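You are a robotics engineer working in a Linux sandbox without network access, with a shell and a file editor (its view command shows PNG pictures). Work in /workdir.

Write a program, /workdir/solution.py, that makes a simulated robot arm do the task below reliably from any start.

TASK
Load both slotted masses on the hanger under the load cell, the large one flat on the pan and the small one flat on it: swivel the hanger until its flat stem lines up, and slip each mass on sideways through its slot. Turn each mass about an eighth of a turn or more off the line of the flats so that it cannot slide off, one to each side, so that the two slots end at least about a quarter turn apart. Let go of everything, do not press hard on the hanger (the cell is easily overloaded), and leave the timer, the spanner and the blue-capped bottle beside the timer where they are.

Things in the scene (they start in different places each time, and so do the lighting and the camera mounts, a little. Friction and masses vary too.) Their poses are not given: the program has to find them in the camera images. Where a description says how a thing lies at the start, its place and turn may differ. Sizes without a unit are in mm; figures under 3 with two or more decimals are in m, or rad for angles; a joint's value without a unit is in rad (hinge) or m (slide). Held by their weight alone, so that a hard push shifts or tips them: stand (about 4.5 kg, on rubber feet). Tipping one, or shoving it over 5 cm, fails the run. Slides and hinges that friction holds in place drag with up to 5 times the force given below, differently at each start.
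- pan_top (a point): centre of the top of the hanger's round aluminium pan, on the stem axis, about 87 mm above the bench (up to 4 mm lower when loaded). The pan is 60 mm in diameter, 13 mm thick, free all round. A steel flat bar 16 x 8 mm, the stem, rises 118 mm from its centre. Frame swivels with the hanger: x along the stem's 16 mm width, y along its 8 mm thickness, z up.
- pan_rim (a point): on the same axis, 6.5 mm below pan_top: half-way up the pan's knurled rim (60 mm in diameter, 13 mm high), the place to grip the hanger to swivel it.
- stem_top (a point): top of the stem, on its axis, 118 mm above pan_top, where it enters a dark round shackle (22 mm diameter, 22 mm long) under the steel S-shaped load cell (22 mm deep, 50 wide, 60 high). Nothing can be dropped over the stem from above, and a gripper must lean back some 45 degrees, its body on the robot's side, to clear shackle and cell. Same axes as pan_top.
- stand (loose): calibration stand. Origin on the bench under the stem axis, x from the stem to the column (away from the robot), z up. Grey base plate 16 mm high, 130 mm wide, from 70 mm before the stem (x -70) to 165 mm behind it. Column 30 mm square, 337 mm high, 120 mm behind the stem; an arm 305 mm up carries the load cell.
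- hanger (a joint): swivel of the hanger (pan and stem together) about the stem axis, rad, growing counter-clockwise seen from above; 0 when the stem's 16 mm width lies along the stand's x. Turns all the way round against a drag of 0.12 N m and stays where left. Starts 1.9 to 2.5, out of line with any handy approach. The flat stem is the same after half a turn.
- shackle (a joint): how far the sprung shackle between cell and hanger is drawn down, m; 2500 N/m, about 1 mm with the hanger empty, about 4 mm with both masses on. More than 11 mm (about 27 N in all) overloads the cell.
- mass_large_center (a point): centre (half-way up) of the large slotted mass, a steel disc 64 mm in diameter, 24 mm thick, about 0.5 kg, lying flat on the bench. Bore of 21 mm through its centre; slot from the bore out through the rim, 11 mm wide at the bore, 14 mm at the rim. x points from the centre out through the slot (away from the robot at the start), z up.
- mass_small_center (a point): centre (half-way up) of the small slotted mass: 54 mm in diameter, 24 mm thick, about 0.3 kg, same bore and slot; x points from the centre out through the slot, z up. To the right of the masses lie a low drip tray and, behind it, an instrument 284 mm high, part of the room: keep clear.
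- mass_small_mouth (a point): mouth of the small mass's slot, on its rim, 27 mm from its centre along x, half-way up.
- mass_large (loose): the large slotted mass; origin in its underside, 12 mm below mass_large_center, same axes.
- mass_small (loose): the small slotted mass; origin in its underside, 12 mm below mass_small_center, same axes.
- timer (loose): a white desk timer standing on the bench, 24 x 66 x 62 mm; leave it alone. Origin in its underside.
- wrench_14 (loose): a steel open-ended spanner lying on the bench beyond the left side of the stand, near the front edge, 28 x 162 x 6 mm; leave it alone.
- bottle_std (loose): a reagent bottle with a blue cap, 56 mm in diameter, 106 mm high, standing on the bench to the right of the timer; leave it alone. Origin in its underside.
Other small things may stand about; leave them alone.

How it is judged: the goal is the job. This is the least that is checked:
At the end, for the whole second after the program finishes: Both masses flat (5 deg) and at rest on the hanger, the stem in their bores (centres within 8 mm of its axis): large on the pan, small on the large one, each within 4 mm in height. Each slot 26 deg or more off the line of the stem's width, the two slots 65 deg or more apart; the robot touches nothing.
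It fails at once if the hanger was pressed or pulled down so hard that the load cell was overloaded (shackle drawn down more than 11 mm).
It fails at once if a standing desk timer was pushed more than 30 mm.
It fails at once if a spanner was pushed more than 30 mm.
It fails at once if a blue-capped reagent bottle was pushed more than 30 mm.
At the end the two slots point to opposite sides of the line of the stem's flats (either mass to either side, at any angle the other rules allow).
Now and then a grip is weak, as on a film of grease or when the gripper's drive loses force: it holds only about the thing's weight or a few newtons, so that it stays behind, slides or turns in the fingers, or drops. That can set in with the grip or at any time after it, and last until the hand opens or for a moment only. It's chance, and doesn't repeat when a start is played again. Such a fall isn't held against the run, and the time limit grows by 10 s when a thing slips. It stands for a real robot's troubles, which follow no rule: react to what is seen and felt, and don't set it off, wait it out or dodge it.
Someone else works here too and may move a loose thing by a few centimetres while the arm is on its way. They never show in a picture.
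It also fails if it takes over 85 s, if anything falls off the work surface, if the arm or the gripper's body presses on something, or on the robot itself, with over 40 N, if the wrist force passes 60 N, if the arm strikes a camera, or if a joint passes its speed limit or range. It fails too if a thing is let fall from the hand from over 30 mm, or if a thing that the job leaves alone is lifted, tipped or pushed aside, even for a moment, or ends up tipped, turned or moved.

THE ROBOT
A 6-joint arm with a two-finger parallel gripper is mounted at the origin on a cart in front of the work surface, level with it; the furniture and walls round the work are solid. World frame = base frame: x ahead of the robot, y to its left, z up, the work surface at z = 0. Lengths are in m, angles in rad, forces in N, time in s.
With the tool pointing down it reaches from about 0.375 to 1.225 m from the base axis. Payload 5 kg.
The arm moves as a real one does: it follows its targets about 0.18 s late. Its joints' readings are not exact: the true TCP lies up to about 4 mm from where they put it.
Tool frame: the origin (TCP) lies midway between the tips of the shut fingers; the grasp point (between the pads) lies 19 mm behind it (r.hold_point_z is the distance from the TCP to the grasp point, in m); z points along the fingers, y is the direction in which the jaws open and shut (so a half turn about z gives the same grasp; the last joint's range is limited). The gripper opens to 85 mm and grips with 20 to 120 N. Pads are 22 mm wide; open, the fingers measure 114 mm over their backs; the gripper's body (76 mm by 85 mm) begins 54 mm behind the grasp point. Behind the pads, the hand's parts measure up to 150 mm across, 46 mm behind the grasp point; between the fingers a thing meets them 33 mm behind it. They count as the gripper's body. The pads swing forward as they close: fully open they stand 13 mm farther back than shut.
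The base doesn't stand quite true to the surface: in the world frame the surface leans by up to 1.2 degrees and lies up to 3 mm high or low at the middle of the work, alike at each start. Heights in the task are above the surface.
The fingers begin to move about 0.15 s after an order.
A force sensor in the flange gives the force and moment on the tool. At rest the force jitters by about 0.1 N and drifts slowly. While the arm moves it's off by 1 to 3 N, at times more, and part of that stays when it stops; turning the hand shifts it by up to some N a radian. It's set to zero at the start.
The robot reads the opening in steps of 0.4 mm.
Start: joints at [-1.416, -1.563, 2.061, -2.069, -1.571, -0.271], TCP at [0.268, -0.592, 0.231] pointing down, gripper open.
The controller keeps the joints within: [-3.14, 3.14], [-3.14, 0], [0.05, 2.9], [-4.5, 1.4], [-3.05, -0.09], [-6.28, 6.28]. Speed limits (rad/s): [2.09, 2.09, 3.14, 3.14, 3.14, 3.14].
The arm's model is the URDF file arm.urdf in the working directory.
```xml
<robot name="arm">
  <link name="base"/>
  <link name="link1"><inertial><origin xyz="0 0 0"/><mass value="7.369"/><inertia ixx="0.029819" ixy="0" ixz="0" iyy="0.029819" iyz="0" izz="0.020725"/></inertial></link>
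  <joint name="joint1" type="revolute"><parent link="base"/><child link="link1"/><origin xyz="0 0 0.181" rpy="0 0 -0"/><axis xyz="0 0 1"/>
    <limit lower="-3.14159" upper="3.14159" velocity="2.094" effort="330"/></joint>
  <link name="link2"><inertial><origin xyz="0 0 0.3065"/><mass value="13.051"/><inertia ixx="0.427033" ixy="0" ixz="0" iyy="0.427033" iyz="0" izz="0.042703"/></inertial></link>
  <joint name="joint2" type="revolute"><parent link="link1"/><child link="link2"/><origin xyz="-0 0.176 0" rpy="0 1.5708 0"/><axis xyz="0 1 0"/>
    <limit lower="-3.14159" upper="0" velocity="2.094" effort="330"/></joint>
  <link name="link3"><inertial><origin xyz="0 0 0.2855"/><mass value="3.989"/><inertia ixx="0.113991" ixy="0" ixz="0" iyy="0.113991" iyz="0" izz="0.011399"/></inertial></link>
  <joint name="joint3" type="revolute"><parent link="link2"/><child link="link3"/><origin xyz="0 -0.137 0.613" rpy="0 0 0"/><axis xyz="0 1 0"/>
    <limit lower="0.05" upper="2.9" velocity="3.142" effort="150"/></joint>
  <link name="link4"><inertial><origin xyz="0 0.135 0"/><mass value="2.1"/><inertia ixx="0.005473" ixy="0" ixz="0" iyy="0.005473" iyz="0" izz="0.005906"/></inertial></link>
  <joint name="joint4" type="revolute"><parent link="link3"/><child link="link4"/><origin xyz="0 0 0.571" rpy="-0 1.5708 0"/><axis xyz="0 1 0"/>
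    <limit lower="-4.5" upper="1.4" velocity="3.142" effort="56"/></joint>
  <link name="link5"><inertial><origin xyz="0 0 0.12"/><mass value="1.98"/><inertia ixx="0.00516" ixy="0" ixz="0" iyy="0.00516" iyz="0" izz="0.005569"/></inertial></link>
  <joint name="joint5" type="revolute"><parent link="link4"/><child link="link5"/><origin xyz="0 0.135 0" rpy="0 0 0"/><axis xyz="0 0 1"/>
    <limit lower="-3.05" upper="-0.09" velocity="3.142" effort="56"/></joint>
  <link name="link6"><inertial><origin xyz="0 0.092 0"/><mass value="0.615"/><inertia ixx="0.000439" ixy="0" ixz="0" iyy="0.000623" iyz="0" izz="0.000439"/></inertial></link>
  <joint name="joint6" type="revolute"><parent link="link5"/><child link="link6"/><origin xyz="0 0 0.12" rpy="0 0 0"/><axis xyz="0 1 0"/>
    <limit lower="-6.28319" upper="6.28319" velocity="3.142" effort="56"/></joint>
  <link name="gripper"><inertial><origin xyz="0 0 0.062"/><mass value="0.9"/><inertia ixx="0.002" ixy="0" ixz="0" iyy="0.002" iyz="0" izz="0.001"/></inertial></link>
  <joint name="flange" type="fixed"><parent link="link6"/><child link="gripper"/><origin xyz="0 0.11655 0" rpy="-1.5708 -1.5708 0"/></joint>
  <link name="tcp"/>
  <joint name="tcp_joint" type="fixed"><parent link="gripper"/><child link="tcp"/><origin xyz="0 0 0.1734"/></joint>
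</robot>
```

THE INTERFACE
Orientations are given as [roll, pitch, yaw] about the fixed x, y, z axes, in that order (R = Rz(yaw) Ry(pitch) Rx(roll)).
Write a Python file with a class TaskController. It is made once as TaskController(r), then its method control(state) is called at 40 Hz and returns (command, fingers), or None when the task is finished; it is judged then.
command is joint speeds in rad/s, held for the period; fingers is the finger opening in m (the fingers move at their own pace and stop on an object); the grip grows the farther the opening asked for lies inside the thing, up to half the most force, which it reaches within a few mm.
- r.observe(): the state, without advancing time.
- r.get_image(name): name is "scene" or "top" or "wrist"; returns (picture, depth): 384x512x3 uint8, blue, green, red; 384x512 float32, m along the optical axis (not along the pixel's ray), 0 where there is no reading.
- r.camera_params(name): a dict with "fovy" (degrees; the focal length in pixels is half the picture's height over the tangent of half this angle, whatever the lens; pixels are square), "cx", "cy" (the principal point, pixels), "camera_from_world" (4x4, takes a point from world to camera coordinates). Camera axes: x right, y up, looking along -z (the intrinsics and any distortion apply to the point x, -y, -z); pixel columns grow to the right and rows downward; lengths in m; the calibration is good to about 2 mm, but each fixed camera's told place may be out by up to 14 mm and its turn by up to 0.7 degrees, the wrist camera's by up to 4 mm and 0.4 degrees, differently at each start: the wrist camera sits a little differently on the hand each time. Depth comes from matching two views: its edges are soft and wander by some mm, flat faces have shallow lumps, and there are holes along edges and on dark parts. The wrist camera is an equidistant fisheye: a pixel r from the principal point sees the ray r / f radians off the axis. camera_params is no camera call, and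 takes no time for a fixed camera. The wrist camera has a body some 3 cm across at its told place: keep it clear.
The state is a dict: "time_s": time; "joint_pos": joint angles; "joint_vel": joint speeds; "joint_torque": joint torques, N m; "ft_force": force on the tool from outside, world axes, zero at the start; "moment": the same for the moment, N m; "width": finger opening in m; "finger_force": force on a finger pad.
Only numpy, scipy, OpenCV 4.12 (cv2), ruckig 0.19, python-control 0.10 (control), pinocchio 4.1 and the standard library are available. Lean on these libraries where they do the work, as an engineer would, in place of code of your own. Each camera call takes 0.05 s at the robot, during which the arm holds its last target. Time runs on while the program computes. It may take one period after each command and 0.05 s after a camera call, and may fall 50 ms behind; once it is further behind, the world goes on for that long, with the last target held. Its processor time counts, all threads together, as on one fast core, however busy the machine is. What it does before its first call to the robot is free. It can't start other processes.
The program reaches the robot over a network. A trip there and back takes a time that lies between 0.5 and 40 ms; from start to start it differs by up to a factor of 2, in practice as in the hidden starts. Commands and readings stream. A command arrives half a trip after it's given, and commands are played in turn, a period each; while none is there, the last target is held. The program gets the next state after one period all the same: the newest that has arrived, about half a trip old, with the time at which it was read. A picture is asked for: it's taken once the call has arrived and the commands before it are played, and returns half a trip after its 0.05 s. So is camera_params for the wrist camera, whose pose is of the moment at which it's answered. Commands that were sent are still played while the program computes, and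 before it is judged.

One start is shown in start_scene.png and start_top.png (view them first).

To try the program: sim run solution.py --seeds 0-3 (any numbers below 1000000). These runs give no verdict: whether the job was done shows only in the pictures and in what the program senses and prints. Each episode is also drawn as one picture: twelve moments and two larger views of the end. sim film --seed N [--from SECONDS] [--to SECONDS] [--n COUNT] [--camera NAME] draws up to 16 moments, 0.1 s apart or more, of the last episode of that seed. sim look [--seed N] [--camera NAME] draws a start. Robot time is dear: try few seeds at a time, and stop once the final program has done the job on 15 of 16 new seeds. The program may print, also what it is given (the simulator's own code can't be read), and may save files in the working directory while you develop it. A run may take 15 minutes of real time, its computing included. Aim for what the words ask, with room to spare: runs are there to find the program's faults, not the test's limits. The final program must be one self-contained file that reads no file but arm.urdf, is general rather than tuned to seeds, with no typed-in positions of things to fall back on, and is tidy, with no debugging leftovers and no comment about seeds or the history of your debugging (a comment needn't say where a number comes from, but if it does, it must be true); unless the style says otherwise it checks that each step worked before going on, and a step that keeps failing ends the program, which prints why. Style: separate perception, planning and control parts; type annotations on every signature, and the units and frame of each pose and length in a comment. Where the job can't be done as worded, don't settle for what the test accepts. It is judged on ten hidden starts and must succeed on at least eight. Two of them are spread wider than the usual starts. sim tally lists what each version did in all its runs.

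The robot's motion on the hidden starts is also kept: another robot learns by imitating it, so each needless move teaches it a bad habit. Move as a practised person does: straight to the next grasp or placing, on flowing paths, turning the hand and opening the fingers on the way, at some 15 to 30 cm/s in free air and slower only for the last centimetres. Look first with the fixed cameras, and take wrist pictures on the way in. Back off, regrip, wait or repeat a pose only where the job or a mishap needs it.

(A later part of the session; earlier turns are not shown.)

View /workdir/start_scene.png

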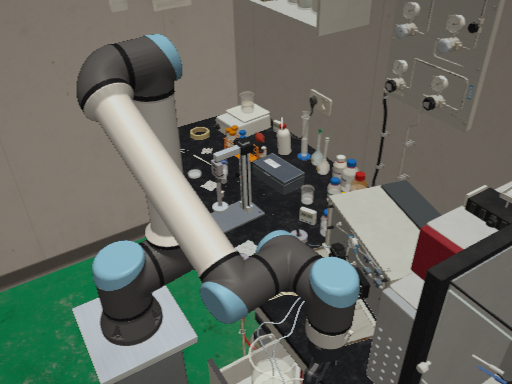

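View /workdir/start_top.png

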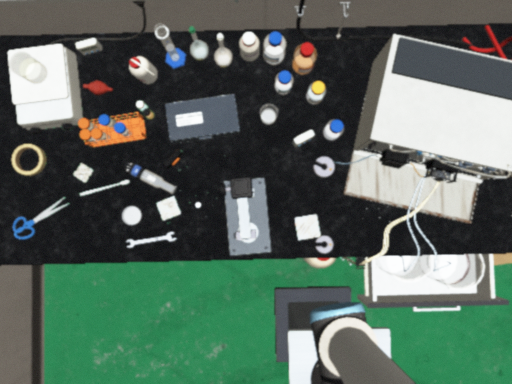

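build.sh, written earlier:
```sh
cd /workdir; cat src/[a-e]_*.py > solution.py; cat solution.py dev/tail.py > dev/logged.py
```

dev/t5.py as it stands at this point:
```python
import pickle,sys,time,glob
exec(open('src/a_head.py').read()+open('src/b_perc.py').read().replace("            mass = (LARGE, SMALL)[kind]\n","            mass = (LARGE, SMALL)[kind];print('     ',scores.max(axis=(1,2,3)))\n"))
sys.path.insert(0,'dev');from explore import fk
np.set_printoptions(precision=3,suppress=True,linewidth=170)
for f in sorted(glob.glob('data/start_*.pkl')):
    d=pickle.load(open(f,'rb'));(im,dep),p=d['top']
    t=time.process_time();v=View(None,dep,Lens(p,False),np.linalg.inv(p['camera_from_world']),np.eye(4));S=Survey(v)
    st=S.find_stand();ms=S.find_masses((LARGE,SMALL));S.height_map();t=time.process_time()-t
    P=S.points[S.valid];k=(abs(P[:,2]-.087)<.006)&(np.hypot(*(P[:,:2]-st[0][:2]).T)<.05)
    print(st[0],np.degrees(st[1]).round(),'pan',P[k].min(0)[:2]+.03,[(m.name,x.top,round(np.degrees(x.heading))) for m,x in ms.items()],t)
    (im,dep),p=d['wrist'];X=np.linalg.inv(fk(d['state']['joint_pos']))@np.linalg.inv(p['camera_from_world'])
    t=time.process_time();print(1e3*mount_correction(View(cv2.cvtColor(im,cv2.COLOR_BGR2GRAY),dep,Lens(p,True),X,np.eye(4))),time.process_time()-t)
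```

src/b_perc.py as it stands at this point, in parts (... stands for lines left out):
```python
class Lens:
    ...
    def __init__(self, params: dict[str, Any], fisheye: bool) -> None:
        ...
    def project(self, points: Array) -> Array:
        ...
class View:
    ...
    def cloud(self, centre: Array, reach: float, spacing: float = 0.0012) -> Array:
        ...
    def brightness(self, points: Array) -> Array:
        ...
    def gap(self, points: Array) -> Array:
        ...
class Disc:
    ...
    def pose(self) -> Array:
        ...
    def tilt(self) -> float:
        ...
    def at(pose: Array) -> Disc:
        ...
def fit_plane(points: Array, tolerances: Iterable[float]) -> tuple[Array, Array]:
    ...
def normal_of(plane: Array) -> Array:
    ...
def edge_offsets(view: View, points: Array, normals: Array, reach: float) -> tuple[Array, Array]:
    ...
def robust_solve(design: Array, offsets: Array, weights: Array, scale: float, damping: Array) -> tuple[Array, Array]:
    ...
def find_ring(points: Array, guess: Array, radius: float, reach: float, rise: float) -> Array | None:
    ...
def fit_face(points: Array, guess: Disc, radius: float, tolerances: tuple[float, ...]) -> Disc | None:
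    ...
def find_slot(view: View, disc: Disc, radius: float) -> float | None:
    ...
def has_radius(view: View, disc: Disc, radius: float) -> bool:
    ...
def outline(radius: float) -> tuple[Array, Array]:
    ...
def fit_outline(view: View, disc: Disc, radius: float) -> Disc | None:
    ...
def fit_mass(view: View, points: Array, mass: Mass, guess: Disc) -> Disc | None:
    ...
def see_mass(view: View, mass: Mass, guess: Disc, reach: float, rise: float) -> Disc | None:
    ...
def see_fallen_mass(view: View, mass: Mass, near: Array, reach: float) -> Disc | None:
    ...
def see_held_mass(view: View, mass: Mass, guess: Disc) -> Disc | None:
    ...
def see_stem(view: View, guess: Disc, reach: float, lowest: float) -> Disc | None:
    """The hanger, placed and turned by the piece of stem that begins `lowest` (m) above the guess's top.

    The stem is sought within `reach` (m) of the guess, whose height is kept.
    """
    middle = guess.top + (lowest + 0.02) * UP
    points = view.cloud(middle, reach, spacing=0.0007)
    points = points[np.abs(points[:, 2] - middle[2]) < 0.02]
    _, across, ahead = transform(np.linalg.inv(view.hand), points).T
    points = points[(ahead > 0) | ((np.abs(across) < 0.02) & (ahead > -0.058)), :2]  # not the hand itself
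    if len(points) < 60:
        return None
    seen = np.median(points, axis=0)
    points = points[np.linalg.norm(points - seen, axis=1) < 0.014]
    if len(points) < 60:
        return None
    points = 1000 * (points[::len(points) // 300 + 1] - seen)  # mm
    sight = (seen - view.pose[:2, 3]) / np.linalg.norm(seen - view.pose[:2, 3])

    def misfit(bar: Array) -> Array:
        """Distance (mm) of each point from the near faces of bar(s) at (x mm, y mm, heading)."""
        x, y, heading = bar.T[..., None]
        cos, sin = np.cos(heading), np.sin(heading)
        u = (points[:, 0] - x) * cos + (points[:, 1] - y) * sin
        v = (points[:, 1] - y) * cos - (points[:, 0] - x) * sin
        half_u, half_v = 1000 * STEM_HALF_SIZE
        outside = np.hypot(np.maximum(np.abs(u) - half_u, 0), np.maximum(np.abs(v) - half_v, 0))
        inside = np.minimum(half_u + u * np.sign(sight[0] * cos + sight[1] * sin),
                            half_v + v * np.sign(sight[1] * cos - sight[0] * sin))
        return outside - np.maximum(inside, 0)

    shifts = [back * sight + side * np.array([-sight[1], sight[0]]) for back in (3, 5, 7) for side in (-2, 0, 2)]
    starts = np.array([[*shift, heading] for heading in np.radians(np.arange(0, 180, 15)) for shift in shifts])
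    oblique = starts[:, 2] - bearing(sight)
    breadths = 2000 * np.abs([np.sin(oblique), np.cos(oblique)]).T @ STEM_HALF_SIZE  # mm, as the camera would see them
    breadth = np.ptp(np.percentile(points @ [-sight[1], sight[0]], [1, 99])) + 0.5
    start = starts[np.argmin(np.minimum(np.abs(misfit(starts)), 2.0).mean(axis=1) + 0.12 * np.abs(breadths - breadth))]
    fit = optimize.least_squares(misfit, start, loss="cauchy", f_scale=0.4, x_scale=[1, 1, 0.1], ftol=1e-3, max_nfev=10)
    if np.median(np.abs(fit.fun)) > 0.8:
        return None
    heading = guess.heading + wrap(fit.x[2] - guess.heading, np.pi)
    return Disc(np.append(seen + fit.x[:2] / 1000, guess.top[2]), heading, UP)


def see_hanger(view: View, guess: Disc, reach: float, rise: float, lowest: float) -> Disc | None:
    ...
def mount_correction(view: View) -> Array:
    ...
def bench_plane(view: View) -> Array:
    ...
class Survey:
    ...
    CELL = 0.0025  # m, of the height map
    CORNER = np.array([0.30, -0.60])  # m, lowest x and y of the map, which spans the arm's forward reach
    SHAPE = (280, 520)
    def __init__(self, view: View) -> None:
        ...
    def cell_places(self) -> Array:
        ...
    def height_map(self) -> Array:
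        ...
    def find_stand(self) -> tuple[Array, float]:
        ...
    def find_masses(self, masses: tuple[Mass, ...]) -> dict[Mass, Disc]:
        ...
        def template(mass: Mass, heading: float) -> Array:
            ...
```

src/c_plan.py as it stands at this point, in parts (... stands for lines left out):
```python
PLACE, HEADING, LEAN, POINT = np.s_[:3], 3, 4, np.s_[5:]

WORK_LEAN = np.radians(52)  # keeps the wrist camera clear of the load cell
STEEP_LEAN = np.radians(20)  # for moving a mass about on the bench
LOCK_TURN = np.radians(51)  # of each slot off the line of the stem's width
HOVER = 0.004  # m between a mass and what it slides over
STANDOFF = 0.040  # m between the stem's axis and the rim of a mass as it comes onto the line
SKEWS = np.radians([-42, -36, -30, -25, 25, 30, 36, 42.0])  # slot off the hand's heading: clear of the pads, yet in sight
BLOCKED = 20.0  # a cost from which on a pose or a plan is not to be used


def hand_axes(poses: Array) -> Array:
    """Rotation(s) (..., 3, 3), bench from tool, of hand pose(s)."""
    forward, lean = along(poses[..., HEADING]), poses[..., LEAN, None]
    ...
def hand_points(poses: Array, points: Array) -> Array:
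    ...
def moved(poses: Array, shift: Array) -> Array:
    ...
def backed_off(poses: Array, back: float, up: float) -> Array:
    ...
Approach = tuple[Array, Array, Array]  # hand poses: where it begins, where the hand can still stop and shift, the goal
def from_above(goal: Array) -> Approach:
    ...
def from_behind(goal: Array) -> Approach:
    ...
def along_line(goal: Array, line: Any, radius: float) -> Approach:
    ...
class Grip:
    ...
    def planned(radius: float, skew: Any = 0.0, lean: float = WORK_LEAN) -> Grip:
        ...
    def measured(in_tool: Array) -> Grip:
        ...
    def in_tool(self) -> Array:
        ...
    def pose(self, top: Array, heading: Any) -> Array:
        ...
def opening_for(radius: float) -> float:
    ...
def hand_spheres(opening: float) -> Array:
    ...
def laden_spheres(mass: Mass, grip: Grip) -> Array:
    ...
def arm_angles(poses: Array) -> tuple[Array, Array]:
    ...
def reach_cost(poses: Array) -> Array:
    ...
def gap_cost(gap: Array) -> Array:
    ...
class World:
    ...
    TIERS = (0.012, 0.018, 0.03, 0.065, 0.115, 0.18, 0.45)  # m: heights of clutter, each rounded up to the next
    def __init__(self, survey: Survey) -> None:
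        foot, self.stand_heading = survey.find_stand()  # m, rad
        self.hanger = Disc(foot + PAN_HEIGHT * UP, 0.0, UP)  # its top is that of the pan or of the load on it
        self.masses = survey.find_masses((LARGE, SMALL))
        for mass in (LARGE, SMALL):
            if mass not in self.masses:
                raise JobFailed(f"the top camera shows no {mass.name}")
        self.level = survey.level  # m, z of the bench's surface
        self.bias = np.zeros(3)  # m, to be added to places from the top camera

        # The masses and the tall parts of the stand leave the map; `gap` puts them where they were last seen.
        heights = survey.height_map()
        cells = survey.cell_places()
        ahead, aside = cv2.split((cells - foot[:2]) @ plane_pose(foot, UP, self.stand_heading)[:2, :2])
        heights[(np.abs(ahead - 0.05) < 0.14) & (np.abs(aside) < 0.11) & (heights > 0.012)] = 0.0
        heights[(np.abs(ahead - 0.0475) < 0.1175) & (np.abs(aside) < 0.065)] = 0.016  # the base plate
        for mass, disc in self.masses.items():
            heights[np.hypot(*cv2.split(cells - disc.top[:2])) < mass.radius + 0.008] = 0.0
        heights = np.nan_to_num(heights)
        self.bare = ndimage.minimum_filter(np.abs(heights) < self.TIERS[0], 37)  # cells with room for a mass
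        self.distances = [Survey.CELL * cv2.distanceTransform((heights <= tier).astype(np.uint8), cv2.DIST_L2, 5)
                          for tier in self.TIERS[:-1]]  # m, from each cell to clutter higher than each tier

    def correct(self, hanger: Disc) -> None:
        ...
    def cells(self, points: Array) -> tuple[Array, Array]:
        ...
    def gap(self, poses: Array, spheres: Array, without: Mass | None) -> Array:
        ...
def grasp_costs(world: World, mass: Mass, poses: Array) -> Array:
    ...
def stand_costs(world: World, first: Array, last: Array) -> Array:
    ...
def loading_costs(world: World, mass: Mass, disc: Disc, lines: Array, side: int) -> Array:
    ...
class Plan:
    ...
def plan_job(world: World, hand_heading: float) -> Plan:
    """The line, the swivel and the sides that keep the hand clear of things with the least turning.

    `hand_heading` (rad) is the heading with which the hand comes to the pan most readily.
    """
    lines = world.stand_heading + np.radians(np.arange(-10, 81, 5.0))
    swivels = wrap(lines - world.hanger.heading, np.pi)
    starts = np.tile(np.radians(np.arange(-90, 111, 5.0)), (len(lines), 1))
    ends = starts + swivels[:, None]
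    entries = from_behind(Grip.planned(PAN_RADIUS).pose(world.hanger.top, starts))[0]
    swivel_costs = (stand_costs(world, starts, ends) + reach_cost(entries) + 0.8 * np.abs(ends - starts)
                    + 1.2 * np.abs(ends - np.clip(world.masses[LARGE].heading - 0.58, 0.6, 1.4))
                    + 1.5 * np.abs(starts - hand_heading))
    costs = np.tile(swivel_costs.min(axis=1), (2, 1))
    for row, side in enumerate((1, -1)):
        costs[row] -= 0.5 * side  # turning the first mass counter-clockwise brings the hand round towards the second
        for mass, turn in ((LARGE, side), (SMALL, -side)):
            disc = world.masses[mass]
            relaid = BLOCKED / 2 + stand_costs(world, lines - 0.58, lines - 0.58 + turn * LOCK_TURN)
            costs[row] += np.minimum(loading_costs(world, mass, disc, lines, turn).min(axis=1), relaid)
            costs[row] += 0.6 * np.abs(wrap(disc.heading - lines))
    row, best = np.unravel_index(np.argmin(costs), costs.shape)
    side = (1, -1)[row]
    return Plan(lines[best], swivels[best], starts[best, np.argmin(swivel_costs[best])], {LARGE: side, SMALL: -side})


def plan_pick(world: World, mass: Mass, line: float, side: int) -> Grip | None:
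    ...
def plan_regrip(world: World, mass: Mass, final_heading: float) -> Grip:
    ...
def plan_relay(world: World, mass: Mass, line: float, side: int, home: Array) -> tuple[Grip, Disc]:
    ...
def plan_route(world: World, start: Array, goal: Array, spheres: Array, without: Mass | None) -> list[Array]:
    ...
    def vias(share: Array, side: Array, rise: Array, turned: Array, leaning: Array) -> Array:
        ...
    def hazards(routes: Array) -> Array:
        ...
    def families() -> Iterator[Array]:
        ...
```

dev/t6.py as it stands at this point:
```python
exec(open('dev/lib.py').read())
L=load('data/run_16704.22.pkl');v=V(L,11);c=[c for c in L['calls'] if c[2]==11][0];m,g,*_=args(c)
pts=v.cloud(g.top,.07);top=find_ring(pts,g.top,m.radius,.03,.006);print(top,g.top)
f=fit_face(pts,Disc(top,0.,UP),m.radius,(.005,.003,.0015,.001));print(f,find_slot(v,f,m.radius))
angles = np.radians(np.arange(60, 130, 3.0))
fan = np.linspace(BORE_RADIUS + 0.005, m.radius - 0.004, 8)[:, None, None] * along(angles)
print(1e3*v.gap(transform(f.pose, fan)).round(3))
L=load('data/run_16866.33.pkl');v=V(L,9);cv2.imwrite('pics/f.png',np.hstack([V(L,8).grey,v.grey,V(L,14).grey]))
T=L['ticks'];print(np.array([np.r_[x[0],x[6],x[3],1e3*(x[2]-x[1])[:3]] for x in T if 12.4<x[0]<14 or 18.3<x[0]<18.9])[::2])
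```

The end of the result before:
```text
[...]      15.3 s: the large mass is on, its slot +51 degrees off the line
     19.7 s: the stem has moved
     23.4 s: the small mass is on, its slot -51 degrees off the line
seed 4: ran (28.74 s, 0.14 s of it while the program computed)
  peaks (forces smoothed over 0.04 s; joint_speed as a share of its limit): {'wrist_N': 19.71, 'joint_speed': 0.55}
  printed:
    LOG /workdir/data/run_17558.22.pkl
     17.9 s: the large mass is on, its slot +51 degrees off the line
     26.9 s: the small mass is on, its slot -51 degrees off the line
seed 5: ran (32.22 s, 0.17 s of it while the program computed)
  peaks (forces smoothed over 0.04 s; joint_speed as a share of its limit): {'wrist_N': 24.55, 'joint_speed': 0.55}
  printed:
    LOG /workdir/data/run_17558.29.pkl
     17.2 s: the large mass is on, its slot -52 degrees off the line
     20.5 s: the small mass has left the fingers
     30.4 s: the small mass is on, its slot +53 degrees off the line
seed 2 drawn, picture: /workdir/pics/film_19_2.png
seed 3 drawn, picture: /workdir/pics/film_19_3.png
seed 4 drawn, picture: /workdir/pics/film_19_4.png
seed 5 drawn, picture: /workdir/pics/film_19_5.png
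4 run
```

```bash
cd /workdir; python dev/show.py data/run_17557.86.pkl | sed -n '18,40p'; python dev/show.py data/run_17558.29.pkl | tail -32; cp pics/plot.png pics/plot5.png; python dev/show.py data/run_17558.20.pkl
```

View /workdir/pics/sheet.png

View /workdir/pics/plot5.png

```text
11.44 see_hanger 8 top [530.  367.1 106.7] h 84.7 tilt 0.0  [8ms]
11.97 see_held_mass 9 top [523.4 308.4 134.5] h 85.0 tilt 0.5 pt [  3.1  -0.1 -17.9] lean 51.7 skew 35.8 [12ms]
11.97 see_hanger 9 top [528.7 366.3 105.9] h 84.5 tilt 0.0  [12ms]
13.10 see_held_mass 10 top [528.5 363.2 133.5] h 84.2 tilt 0.6 pt [  3.4  -0.1 -17.6] lean 51.6 skew 35.3 [12ms]
13.10 see_hanger 10 top [528.5 366.  105.9] h 85.4 tilt 0.0  [8ms]
15.28 see_stem 11 top [530.4 365.6 105.9] h 84.6 tilt 0.0  [7ms]
15.28 see_mass 11 top [528.  365.4 127.6] h 135.3 tilt 0.9  [12ms]
15.28 plan_pick 11 pt [  3.2   0.  -16.5] lean 52.0 skew 36.0  [4ms]
15.28 plan_route 11 [[0.61, 0.15, 0.11, 0.59, 0.91]]  [4ms]
16.68 see_mass 12 top [637.8 164.9  41.2] h 75.5 tilt 0.7  [8ms]
17.12 see_mass 13 top [637.5 164.7  41.1] h 75.2 tilt 0.4  [8ms]
18.05 plan_route 13 [[0.52, 0.3, 0.16, 0.85, 0.91]]  [3ms]
18.60 see_held_mass 14 top [633.5 170.3  67.1] h 76.0 tilt 0.6 pt [  3.   -0.  -15.7] lean 51.4 skew 36.4 [8ms]
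19.18 see_held_mass 15 top [560.8 257.3 134. ] h 82.4 tilt 0.7 pt [  3.   -0.1 -15.7] lean 51.4 skew 36.7 [7ms]
19.18 see_hanger 15 top [526.5 367.4 128.9] h 93.8 tilt 0.0  [4ms]
19.71 see_held_mass 16 top [528.1 313.7 155.9] h 90.4 tilt 0.2 pt [  2.8   0.  -16. ] lean 51.4 skew 37.2 [8ms]
19.71 see_hanger 16 top [528.6 366.1 128.1] h 82.7 tilt 0.0  [12ms]
19.71 see_held_mass 17 top [528.4 316.  156. ] h 90.9 tilt 0.1 pt [  2.8  -0.1 -16. ] lean 51.4 skew 36.6 [8ms]
19.71 see_hanger 17 top [528.7 365.9 128.1] h 83.3 tilt 0.0  [8ms]
21.33 see_held_mass 18 top [528.4 362.6 155.8] h 81.8 tilt 0.4 pt [  3.    0.  -15.7] lean 51.4 skew 35.6 [8ms]
21.33 see_hanger 18 top [528.4 366.  128.1] h 85.3 tilt 0.0  [12ms]
23.36 see_stem 19 top [528.8 366.6 128.1] h 84.8 tilt 0.0  [10ms]
23.36 see_mass 19 top [527.1 366.  149.4] h 33.6 tilt 1.1  [8ms]
17.16 see_mass 11 top [492.2 406.7 122.5] h 4.5 tilt 0.3  [8ms]
17.16 plan_pick 11 pt [  3.2   0.  -16.5] lean 52.0 skew 36.0  [5ms]
17.16 plan_route 11 [[0.48, 0.3, 0.16, 0.77, 0.91], [0.57, 0.13, 0.1, 0.77, 0.91]]  [15ms]
18.71 see_mass 12 top [607.9 157.3  37.3] h 79.1 tilt 0.4  [12ms]
19.11 see_mass 13 top [607.7 157.1  37.3] h 79.3 tilt 0.3  [8ms]
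19.98 plan_route 13 [[0.45, 0.35, 0.16, 0.36, 0.91]]  [1ms]
21.18 see_mass 14 None  [6ms]
21.18 see_mass 14 None  [8ms]
21.18 see_mass 14 None  [8ms]
21.18 see_mass 14 None  [8ms]
21.18 see_mass 14 None  [4ms]
21.18 see_mass 14 None  [8ms]
21.18 see_mass 14 None  [8ms]
21.18 plan_route 14 [[0.59, 0.07, 0.18, 1.4, 0.91]]  [4ms]
22.84 see_mass 15 top [608.5 156.8  36.8] h 79.1 tilt 0.6  [24ms]
22.84 plan_pick 15 pt [  3.2   0.  -16.5] lean 52.0 skew 36.0  [4ms]
22.84 plan_route 15 [[0.58, 0.13, 0.1, 0.75, 0.91]]  [8ms]
23.27 see_mass 16 top [608.5 156.8  36.8] h 79.3 tilt 0.4  [16ms]
24.42 see_mass 17 top [605.8 157.9  37.3] h 78.7 tilt 0.3  [16ms]
25.27 plan_route 17 [[0.45, 0.35, 0.16, 0.36, 0.91]]  [6ms]
25.82 see_held_mass 18 top [601.8 163.8  62.6] h 77.9 tilt 0.3 pt [  2.9  -0.1 -15.8] lean 51.7 skew 35.9 [11ms]
26.62 see_held_mass 19 top [494.3 304.2 132.8] h 62.0 tilt 0.3 pt [  2.9  -0.1 -15.8] lean 51.8 skew 35.9 [7ms]
26.62 see_hanger 19 None  [0ms]
26.77 see_held_mass 20 top [474.1 331.1 144.4] h 58.8 tilt 0.4 pt [  3.   -0.1 -15.9] lean 51.7 skew 35.8 [8ms]
26.77 see_hanger 20 top [492.1 409.5 123.4] h 61.8 tilt 0.0  [8ms]
27.18 see_held_mass 21 top [465.4 364.1 150.7] h 58.4 tilt 0.1 pt [  2.9  -0.  -15.9] lean 51.8 skew 35.7 [16ms]
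27.18 see_hanger 21 top [492.6 408.8 122.8] h 55.7 tilt 0.0  [12ms]
28.25 see_held_mass 22 top [490.9 405.7 150.5] h 55.6 tilt 0.1 pt [  3.   -0.1 -15.8] lean 51.6 skew 35.6 [15ms]
28.25 see_hanger 22 top [492.1 408.6 122.8] h 56.6 tilt 0.0  [16ms]
30.38 see_stem 23 top [492.7 407.5 122.8] h 54.8 tilt 0.0  [7ms]
30.38 see_mass 23 top [491.9 407.9 145.8] h 107.5 tilt 0.6  [12ms]
gaps [(0.1, 0.14), (21.2, 0.18)] t0 0.1
0.00 mount_correction 0 [ 0.00315906 -0.00169866 -0.0007116 ]  [12ms]
0.00 plan_job 0 line 70 swivel -46 pan 70 side 1  [32ms]
0.00 plan_route 0 [[0.44, 0.03, 0.15, 1.22, 0.38], [0.51, 0.3, 0.12, 1.22, 0.91]]  [16ms]
3.66 see_hanger 1 top [527.2 374.7  97.9] h 119.2 tilt 0.0  [8ms]
3.68 see_mass 1 top [664.  158.   34.8] h 82.1 tilt 0.2  [8ms]
3.77 see_mass 1 None  [0ms]
3.79 plan_job 1 line 70 swivel -50 pan 70 side 1  [19ms]
3.79 see_hanger 2 top [527.  374.6  97.9] h 119.0 tilt 0.0  [8ms]
4.22 see_hanger 3 top [526.3 374.6  97.5] h 120.8 tilt 0.0  [8ms]
6.84 see_hanger 4 top [525.5 375.5  96.6] h 68.3 tilt 0.0  [8ms]
6.84 plan_pick 4 pt [  3.2   0.  -18.7] lean 52.0 skew 42.0  [4ms]
6.84 plan_route 4 [[0.49, 0.27, 0.11, 0.7, 0.91], [0.63, 0.13, 0.1, 0.7, 0.91]]  [16ms]
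8.72 see_mass 5 top [663.3 156.4  34.3] h 82.9 tilt 0.3  [11ms]
9.12 see_mass 6 top [662.8 156.6  34.2] h 83.2 tilt 0.1  [12ms]
9.99 plan_route 6 [[0.5, 0.31, 0.13, 0.46, 0.91]]  [6ms]
10.54 see_held_mass 7 top [657.  162.6  59.7] h 83.2 tilt 0.1 pt [  2.9  -0.1 -17.9] lean 52.0 skew 42.5 [8ms]
11.30 see_held_mass 8 top [536.3 276.  115. ] h 71.8 tilt 0.3 pt [  2.8  -0.3 -18. ] lean 51.9 skew 42.1 [6ms]
11.30 see_hanger 8 None  [0ms]
11.45 see_held_mass 9 top [514.9 297.4 122.5] h 69.3 tilt 0.3 pt [  2.7  -0.3 -18.2] lean 52.0 skew 41.5 [8ms]
11.45 see_hanger 9 top [525.5 375.5  97.1] h 69.2 tilt 0.0  [8ms]
11.78 see_held_mass 10 top [504.3 320.6 124.5] h 68.1 tilt 0.3 pt [  2.6  -0.4 -18.3] lean 51.8 skew 41.6 [8ms]
11.78 see_hanger 10 top [525.9 375.4  97.1] h 70.9 tilt 0.0  [12ms]
13.03 see_held_mass 11 top [524.7 372.5 124.7] h 67.4 tilt 0.3 pt [  2.9  -0.6 -17.9] lean 52.0 skew 40.7 [8ms]
13.03 see_hanger 11 top [525.5 375.5  97.1] h 70.4 tilt 0.0  [12ms]
15.25 see_stem 12 top [526.4 374.5  97.1] h 68.1 tilt 0.0  [8ms]
15.25 see_mass 12 top [525.7 374.9 119.5] h 122.5 tilt 0.3  [8ms]
15.25 plan_pick 12 pt [  3.2   0.  -16.5] lean 52.0 skew 25.0  [0ms]
15.25 plan_route 12 [[0.44, -0.06, 0.1, 1.13, 0.91]]  [4ms]
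17.15 see_mass 13 top [467.3 -27.1  33.7] h 85.1 tilt 0.3  [8ms]
17.53 see_mass 14 top [467.5 -25.7  34. ] h 85.0 tilt 0.5  [8ms]
18.43 plan_route 14 [[0.5, 0.31, 0.15, 0.75, 0.91]]  [0ms]
18.98 see_held_mass 15 top [468.6 -17.9  59.1] h 84.6 tilt 0.5 pt [  3.3  -0.1 -15.8] lean 52.3 skew 25.0 [8ms]
20.03 see_held_mass 16 top [494.3 227.7 130.6] h 72.2 tilt 0.9 pt [  3.3  -0.1 -15.8] lean 52.2 skew 24.8 [10ms]
20.03 see_hanger 16 top [526.8 374.5 119.9] h 77.9 tilt 0.0  [8ms]
20.63 see_held_mass 17 top [512.2 323.1 148.1] h 74.9 tilt 0.4 pt [  3.2  -0.3 -16.1] lean 52.3 skew 24.7 [8ms]
20.63 see_hanger 17 top [526.  375.1 119.5] h 58.4 tilt 0.0  [8ms]
20.63 see_held_mass 18 top [513.9 325.5 147.9] h 75.6 tilt 0.6 pt [  3.2  -0.3 -16. ] lean 52.2 skew 24.5 [8ms]
20.63 see_hanger 18 top [526.1 375.2 119.5] h 58.5 tilt 0.0  [8ms]
22.43 see_held_mass 19 top [524.1 372.8 147.1] h 56.2 tilt 0.4 pt [  3.3  -0.6 -15.9] lean 52.3 skew 22.3 [7ms]
22.43 see_hanger 19 top [525.6 375.6 119.5] h 70.1 tilt 0.0  [12ms]
24.27 see_stem 20 top [525.7 375.1 119.5] h 70.1 tilt 0.0  [7ms]
24.27 see_mass 20 None  [4ms]
25.44 see_stem 21 top [526.  375.8 119.5] h 69.1 tilt 0.0  [6ms]
25.44 see_mass 21 top [523.8 375.7 140.5] h 18.7 tilt 0.2  [12ms]
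gaps [(20.7, 0.12)] t0 0.1
```

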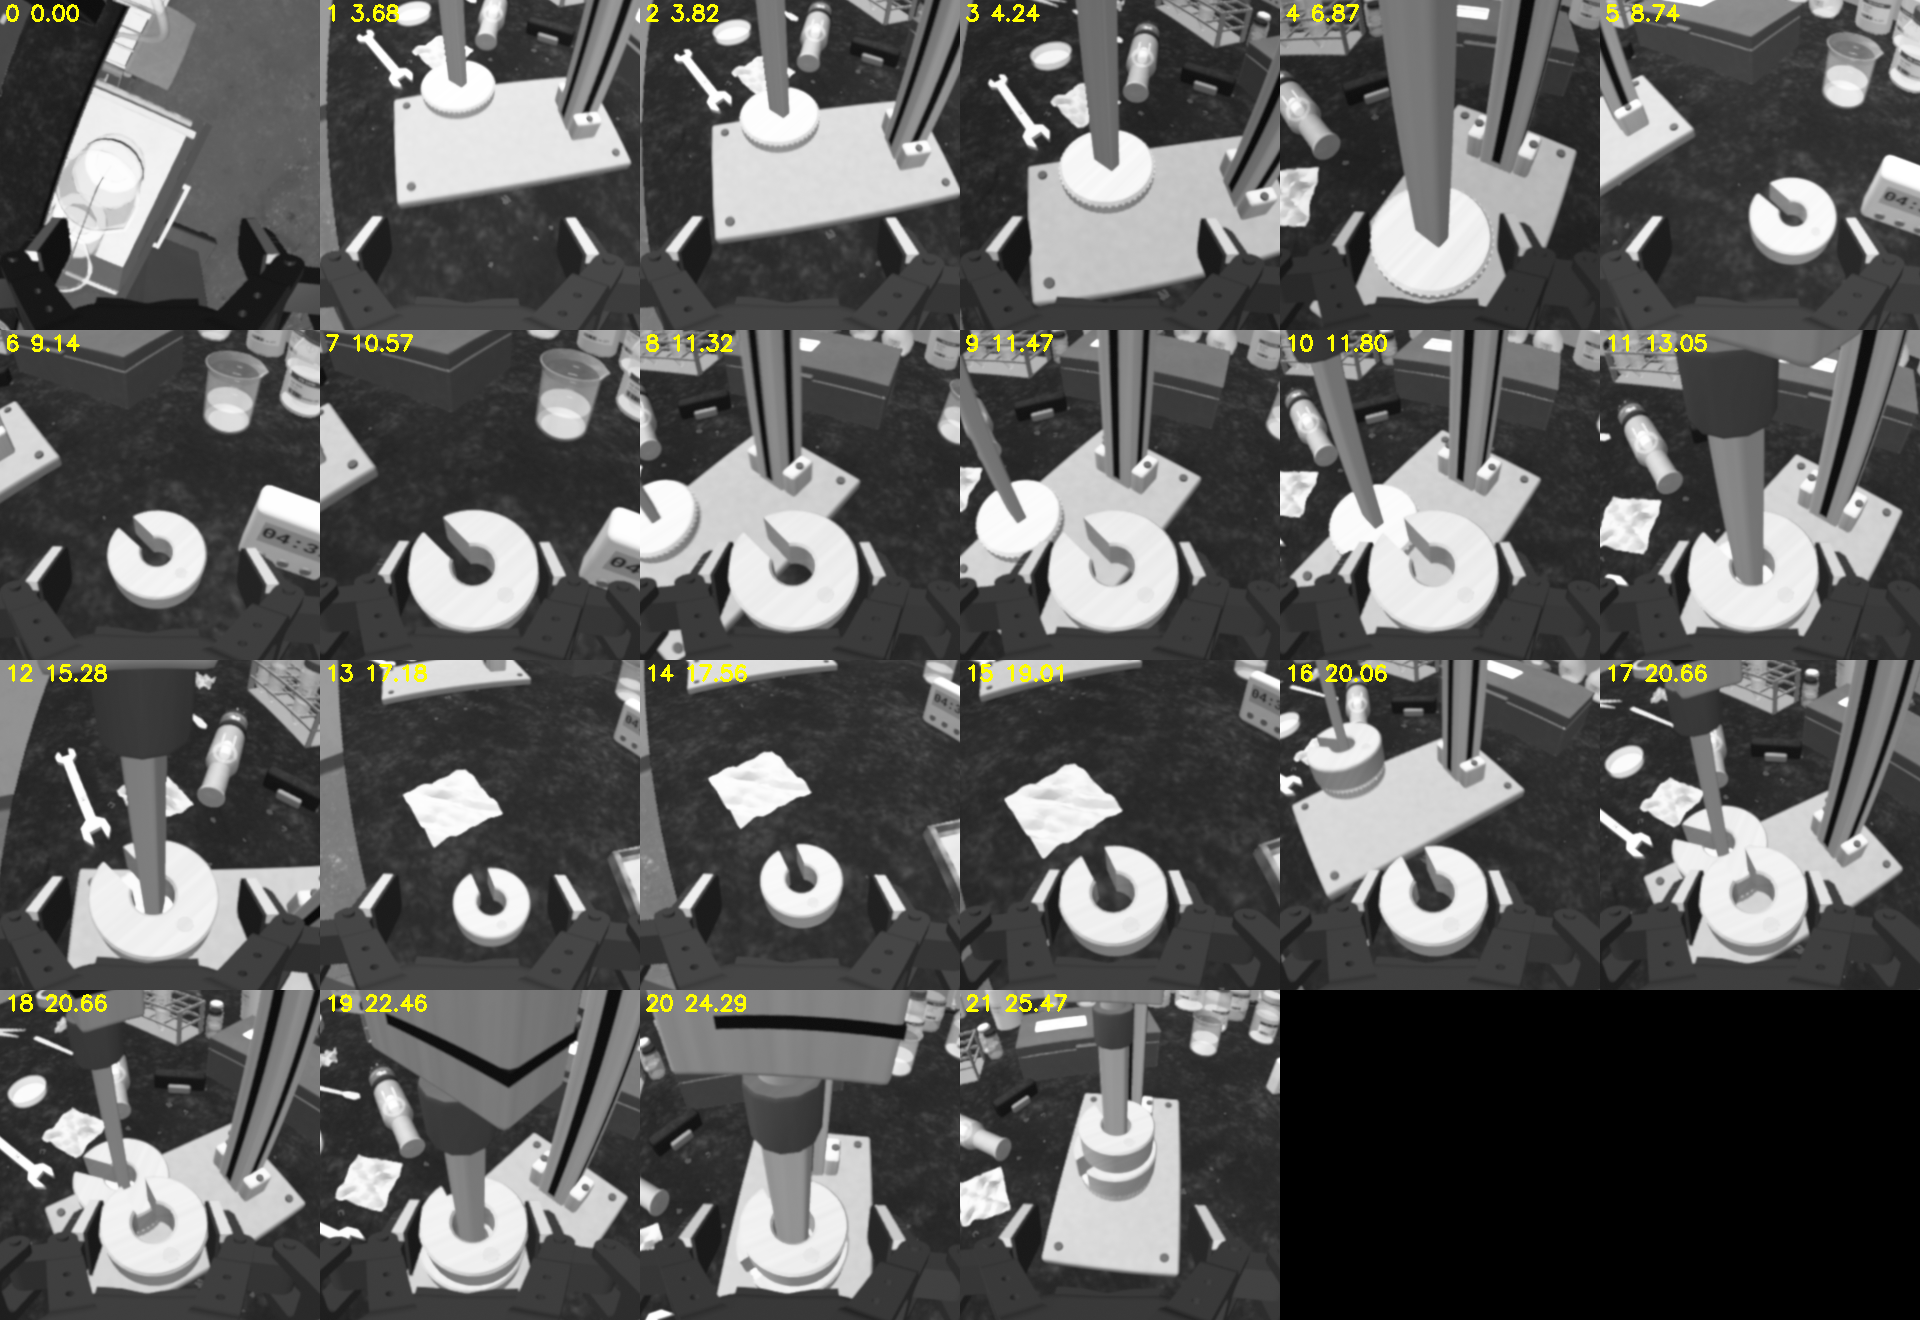

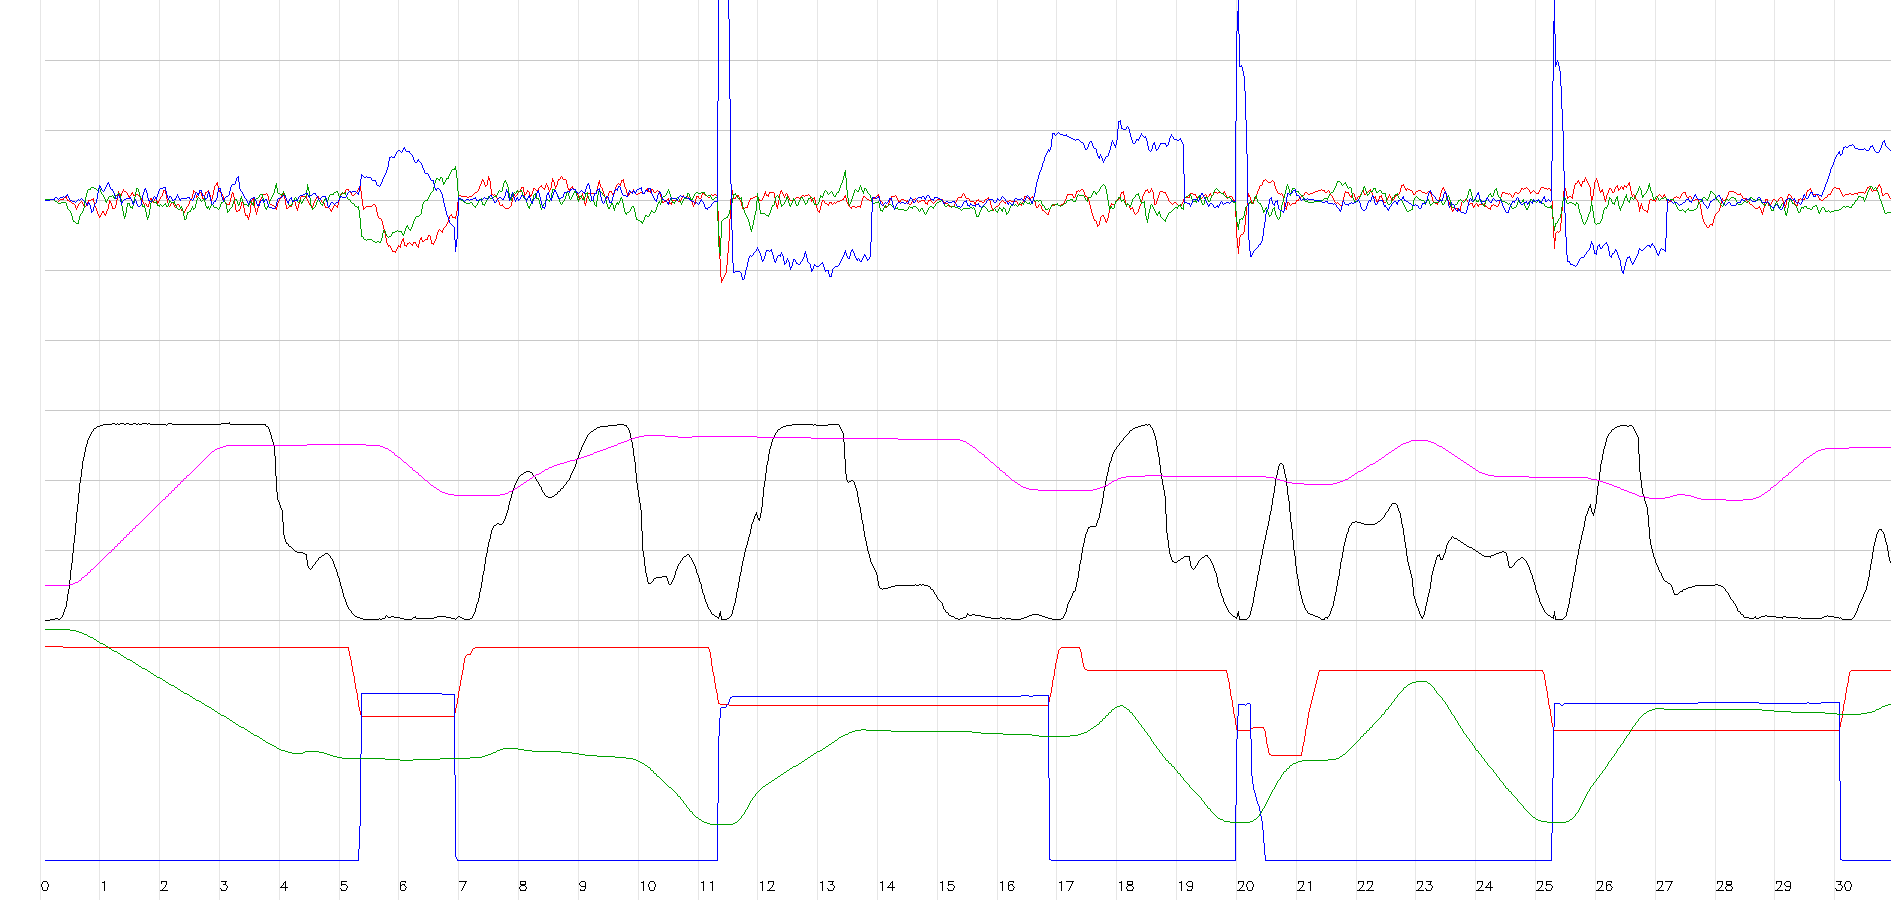

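```bash
cd /workdir; python - <<'E'
s=open('src/b_perc.py').read()
old=s[s.index("    shifts = [back * sight"):s.index("    if np.median(np.abs(fit.fun))")]
s=s.replace(old,'''    # Seen edge-on, the stem shows too little of its heading to improve on a guess that agrees with the view.
    breadth = np.ptp(np.percentile(points @ [-sight[1], sight[0]], [1, 99])) + 0.5  # mm
    edge_on = breadth < 13.5 and abs(wrap(guess.heading - bearing(sight), np.pi)) < 0.42
    headings = [guess.heading] if edge_on else np.radians(np.arange(0, 180, 15))
    shifts = [back * sight + side * np.array([-sight[1], sight[0]]) for back in (3, 5, 7) for side in (-2, 0, 2)]
    starts = np.array([[*shift, heading] for heading in headings for shift in shifts])
    oblique = starts[:, 2] - bearing(sight)
    breadths = 2000 * np.abs([np.sin(oblique), np.cos(oblique)]).T @ STEM_HALF_SIZE  # mm, as the camera would see them
    start = starts[np.argmin(np.minimum(np.abs(misfit(starts)), 2.0).mean(axis=1) + 0.12 * np.abs(breadths - breadth))]
    leeway = np.array([np.inf, np.inf, 1e-4 if edge_on else np.inf])
    fit = optimize.least_squares(misfit, start, bounds=(start - leeway, start + leeway), loss="cauchy", f_scale=0.4,
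                                 x_scale=[1, 1, 0.1], ftol=1e-3, max_nfev=12)
''')
open('src/b_perc.py','w').write(s)
s=open('src/c_plan.py').read()
s=s.replace("[-42, -36, -30, -25, 25, 30, 36, 42.0]","[-42, -37, -32, -28, 28, 32, 37, 42.0]")
s=s.replace('''                    + 1.5 * np.abs(starts - hand_heading))''','''                    + 1.5 * np.abs(starts - hand_heading) + 8 * np.maximum(0.5 - obliques, 0))''')
s=s.replace('''    entries = from_behind(''','''    obliques = np.abs(wrap(starts - world.hanger.heading, np.pi))  # the camera has to see the stem from aside
    entries = from_behind(''')
s=s.replace('''                          for tier in self.TIERS[:-1]]  # m, from each cell to clutter higher than each tier
''','''                          for tier in self.TIERS[:-1]]  # m, from each cell to clutter higher than each tier
        self.distances[2:] = [np.maximum(distances - 0.005, 0) for distances in self.distances[2:]]  # may topple: keep off
''')
open('src/c_plan.py','w').write(s)
E
sh dev/build.sh; cat > dev/t8.py <<'E'
exec(open('dev/lib.py').read())
for f in['data/run_17558.20.pkl','data/run_17557.86.pkl','data/run_17558.22.pkl','data/run_17558.29.pkl','data/run_16704.22.pkl']:
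  L=load(f);print(f);h0=None
  for c in L['calls']:
    if c[1] in('see_hanger','see_stem'):
        a=args(c);v=V(L,c[2])
        if h0 is not None and c[0]>9:a[0].heading=h0
        o=globals()[c[1]](v,*a)
        if o and c[0]<9:h0=o.heading
        if o:print('  ',c[2],'obl %.0f'%np.degrees(wrap(o.heading-bearing(o.top-v.pose[:3,3]),np.pi)),'d %.0f'%(1e3*np.hypot(*(o.top-v.pose[:3,3])[:2])),o.top*1e3,'%.1f'%np.degrees(o.heading),'  was',c[3][4:36])
L=load('data/run_17558.20.pkl');v=V(L,20);c=[c for c in L['calls'] if c[2]==20][1];m,g,*_=args(c)
pts=v.cloud(g.top,.07);top=find_ring(pts,g.top,m.radius,.03,.006);print(top,g.top)
f=fit_face(pts,Disc(top,0.,UP),m.radius,(.005,.003,.0015,.001));print(f,find_slot(v,f,m.radius))
angles = np.radians(np.arange(-30, 51, 3.0))
fan = np.linspace(BORE_RADIUS + 0.005, m.radius - 0.004, 8)[:, None, None] * along(angles)
print(1e3*v.gap(transform(f.pose, fan)).round(3))
E
python dev/t8.py
```

```text
data/run_17558.20.pkl
   1 obl 43 d 178 [527.22 374.69  97.86] 119.2   was [527.2 374.7  97.9] h 119.2 tilt
   2 obl 43 d 156 [527.05 374.58  97.89] 119.0   was [527.  374.6  97.9] h 119.0 tilt
   3 obl 45 d 113 [526.29 374.65  97.46] 120.8   was [526.3 374.6  97.5] h 120.8 tilt
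   4 obl 44 d 59 [525.46 375.47  96.56] 68.3   was [525.5 375.5  96.6] h 68.3 tilt 
   9 obl 7 d 124 [525.58 375.5   97.12] 68.3   was [525.5 375.5  97.1] h 69.2 tilt 
   10 obl 18 d 110 [525.92 375.35  97.07] 68.3   was [525.9 375.4  97.1] h 70.9 tilt 
   11 obl 36 d 59 [525.46 375.51  97.07] 70.4   was [525.5 375.5  97.1] h 70.4 tilt 
   12 obl -17 d 58 [526.38 374.47  97.07] 68.3   was [526.4 374.5  97.1] h 68.1 tilt 
   16 obl -3 d 205 [524.92 375.14 119.88] 68.3   was [526.8 374.5 119.9] h 77.9 tilt 
   17 obl 4 d 112 [526.16 374.96 119.45] 68.3   was [526.  375.1 119.5] h 58.4 tilt 
   18 obl 3 d 109 [526.48 374.89 119.48] 68.3   was [526.1 375.2 119.5] h 58.5 tilt 
   19 obl 30 d 63 [525.59 375.64 119.48] 70.1   was [525.6 375.6 119.5] h 70.1 tilt 
   20 obl 68 d 62 [525.97 375.82 119.48] 69.6   was [525.7 375.1 119.5] h 70.1 tilt 
   21 obl 70 d 145 [525.99 375.79 119.48] 69.1   was [526.  375.8 119.5] h 69.1 tilt 
data/run_17557.86.pkl
   1 obl 37 d 191 [530.43 367.26 106.32] 114.7   was [530.4 367.3 106.3] h 114.7 tilt
   2 obl 38 d 168 [529.47 365.44 106.05] 115.6   was [529.5 365.4 106. ] h 115.6 tilt
   3 obl 36 d 114 [529.32 365.57 105.87] 113.8   was [529.3 365.6 105.9] h 113.8 tilt
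   4 obl 34 d 59 [528.51 366.19 105.43] 84.7   was [528.5 366.2 105.4] h 84.7 tilt 
   8 obl 13 d 200 [530.01 367.07 106.65] 84.7   was [530.  367.1 106.7] h 84.7 tilt 
   9 obl 15 d 111 [528.66 366.31 105.89] 84.7   was [528.7 366.3 105.9] h 84.5 tilt 
   10 obl 30 d 60 [528.53 366.05 105.89] 85.4   was [528.5 366.  105.9] h 85.4 tilt 
   11 obl -20 d 58 [530.44 365.61 105.89] 84.7   was [530.4 365.6 105.9] h 84.6 tilt 
   15 obl -4 d 156 [526.13 367.38 128.89] 84.7   was [526.5 367.4 128.9] h 93.8 tilt 
   16 obl 12 d 106 [528.52 366.07 128.13] 84.7   was [528.6 366.1 128.1] h 82.7 tilt 
   17 obl 11 d 104 [528.65 365.87 128.15] 84.7   was [528.7 365.9 128.1] h 83.3 tilt 
   18 obl 32 d 61 [528.38 365.95 128.14] 85.3   was [528.4 366.  128.1] h 85.3 tilt 
   19 obl 80 d 60 [528.84 366.56 128.14] 84.5   was [528.8 366.6 128.1] h 84.8 tilt 
data/run_17558.22.pkl
   1 obl -90 d 143 [476.96 361.15  99.71] 124.5   was [477.  361.2  99.7] h 124.5 tilt
   2 obl -83 d 141 [475.65 362.06  99.84] 121.9   was [475.7 362.1  99.8] h 121.9 tilt
   3 obl -72 d 120 [476.05 361.57  99.87] 120.0   was [476.1 361.6  99.9] h 120.0 tilt
   4 obl -72 d 64 [477.46 358.45 101.52] 185.2   was [477.5 358.5 101.5] h 185.2 tilt
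   8 obl -73 d 215 [478.22 359.92 101.37] 189.2   was [478.2 359.9 101.4] h 9.2 tilt 0
   9 obl 19 d 114 [477.62 359.8   98.65] 185.2   was [477.6 359.8  98.7] h 8.3 tilt 0
   10 obl 36 d 66 [477.79 359.6   98.65] 186.2   was [477.8 359.6  98.7] h 6.2 tilt 0
   11 obl -15 d 63 [476.94 359.66  98.65] 185.2   was [476.9 359.7  98.7] h 5.8 tilt 0
   17 obl 15 d 114 [477.5  360.01 120.73] 185.2   was [477.5 360.  120.7] h 4.7 tilt 0
   18 obl 16 d 112 [477.5  359.98 120.67] 185.2   was [477.5 360.  120.7] h 5.0 tilt 0
   19 obl 30 d 67 [477.66 359.76 120.66] 186.3   was [477.7 359.8 120.7] h 6.3 tilt 0
   20 obl 83 d 65 [476.12 359.24 120.66] 185.5   was [476.1 359.2 120.7] h 5.5 tilt 0
data/run_17558.29.pkl
   1 obl 27 d 181 [493.93 407.58 101.34] 107.4   was [493.9 407.6 101.3] h 107.4 tilt
   2 obl 25 d 160 [493.71 407.66 101.31] 104.5   was [493.7 407.7 101.3] h 104.5 tilt
   3 obl 28 d 120 [493.15 407.58 101.07] 106.4   was [493.2 407.6 101.1] h 106.4 tilt
   4 obl 27 d 63 [492.05 408.33 100.04] 56.1   was [492.  408.3 100. ] h 56.1 tilt 
   8 obl -20 d 207 [494.48 407.09 101.31] 56.1   was [494.5 407.1 101.3] h 55.7 tilt 
   9 obl -16 d 117 [493.51 407.58 101.19] 56.1   was [493.5 407.6 101.2] h 55.2 tilt 
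   10 obl -28 d 67 [493.07 407.41 101.18] 55.5   was [493.1 407.4 101.2] h 55.5 tilt 
   11 obl 21 d 64 [492.05 408.33 101.18] 56.1   was [492.  408.3 101.2] h 56.4 tilt 
   20 obl 1 d 130 [492.34 409.36 123.37] 56.1   was [492.1 409.5 123.4] h 61.8 tilt 
   21 obl 15 d 111 [492.62 408.79 122.84] 56.1   was [492.6 408.8 122.8] h 55.7 tilt 
   22 obl 31 d 66 [492.11 408.56 122.84] 56.6   was [492.1 408.6 122.8] h 56.6 tilt 
   23 obl -19 d 64 [492.66 407.55 122.84] 56.1   was [492.7 407.5 122.8] h 54.8 tilt 
data/run_16704.22.pkl
   1 obl -63 d 123 [496.64 371.11  96.78] 129.9   was [496.6 371.1  96.8] h 129.9 tilt
   2 obl -25 d 138 [496.89 370.81  95.82] 129.4   was [496.9 370.8  95.8] h 129.4 tilt
   3 obl -25 d 97 [497.11 370.68  96.21] 129.8   was [497.1 370.7  96.2] h 129.9 tilt
   4 obl -27 d 59 [496.42 370.08  98.58] 219.3   was [496.4 370.1  98.6] h 219.3 tilt
   8 obl -27 d 139 [496.01 371.04  98.67] 219.6   was [495.9 371.   98.7] h 40.2 tilt 
   9 obl 8 d 117 [496.33 370.93  98.18] 219.3   was [496.2 371.1  98.2] h 43.2 tilt 
   10 obl 16 d 64 [496.43 370.87  98.19] 219.3   was [496.4 371.   98.2] h 41.9 tilt 
   16 obl -32 d 170 [497.16 369.97 121.2 ] 219.3   was [497.2 370.  121.2] h 39.3 tilt 
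   17 obl -20 d 107 [496.85 370.25 121.15] 219.3   was [493.1 372.  121.1] h 96.0 tilt 
   18 obl -18 d 118 [496.74 370.43 121.07] 219.3   was [496.8 370.4 121.1] h 38.7 tilt 
   19 obl -20 d 107 [496.93 370.29 121.13] 219.3   was [496.9 370.3 121.1] h 39.3 tilt 
   20 obl -36 d 65 [496.77 370.43 121.13] 219.3   was [496.8 370.4 121.1] h 39.3 tilt 
[0.52 0.38 0.14] [0.53 0.38 0.14]
Disc(top=array([0.52, 0.38, 0.14]), heading=0.0, normal=array([ 0., -0.,  1.])) None
[[-32. -35. -35. -38. -37. -37. -37. -36. -36. -34. -35. -34.  nan -33. -32. -32. -31. -31. -29. -28. -27. -26. -24. -23. -17.  -5.  -1.]
 [-31. -35. -37. -39. -38. -37. -39. -38. -37. -37. -38. -36. -38. -34. -34. -34. -33. -31. -31. -30. -29. -28. -26. -21.   4.   0.   1.]
 [-25. -33. -39. -40. -40. -40. -39. -40. -39. -40. -38. -38. -38. -37. -36. -36. -34. -34. -32. -31. -31. -28. -25.   7.   2.   0.  -0.]
 [-10. -35. -38. -42. -42. -42. -42. -42. -41. -41. -40. -39. -39. -37. -37. -36. -36. -35. -33. -32. -31. -29. -23.  11.   0.   0.   0.]
 [ -7. -32. -40. -42. -44. -44. -44. -44. -43. -43. -41. -42. -42. -41. -40. -39. -37. -36. -36. -34. -32. -27.  27.  15.  -0.  -0.   1.]
 [ -0. -25. -39. -44. -48. -46. -47. -45. -46. -44. -44. -43. -43. -41. -41. -39. -39. -38. -37. -35. -33. -22.  nan   2.   0.   0.  -1.]
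 [  1.  -6. -37. -44. -48. -47. -47. -49. -48. -47. -46. -46. -44. -43. -43. -41. -41. -39. -38. -36. -35.  nan  nan   6.  -0.  -1.   1.]
 [ -1.   0. -27. -47. -48. -49. -50. -47. -49. -49. -47. -46. -46. -45. -45. -44. -42. -41. -39. -38. -37.  nan  nan   1.  -0.  -1.   0.]]
```

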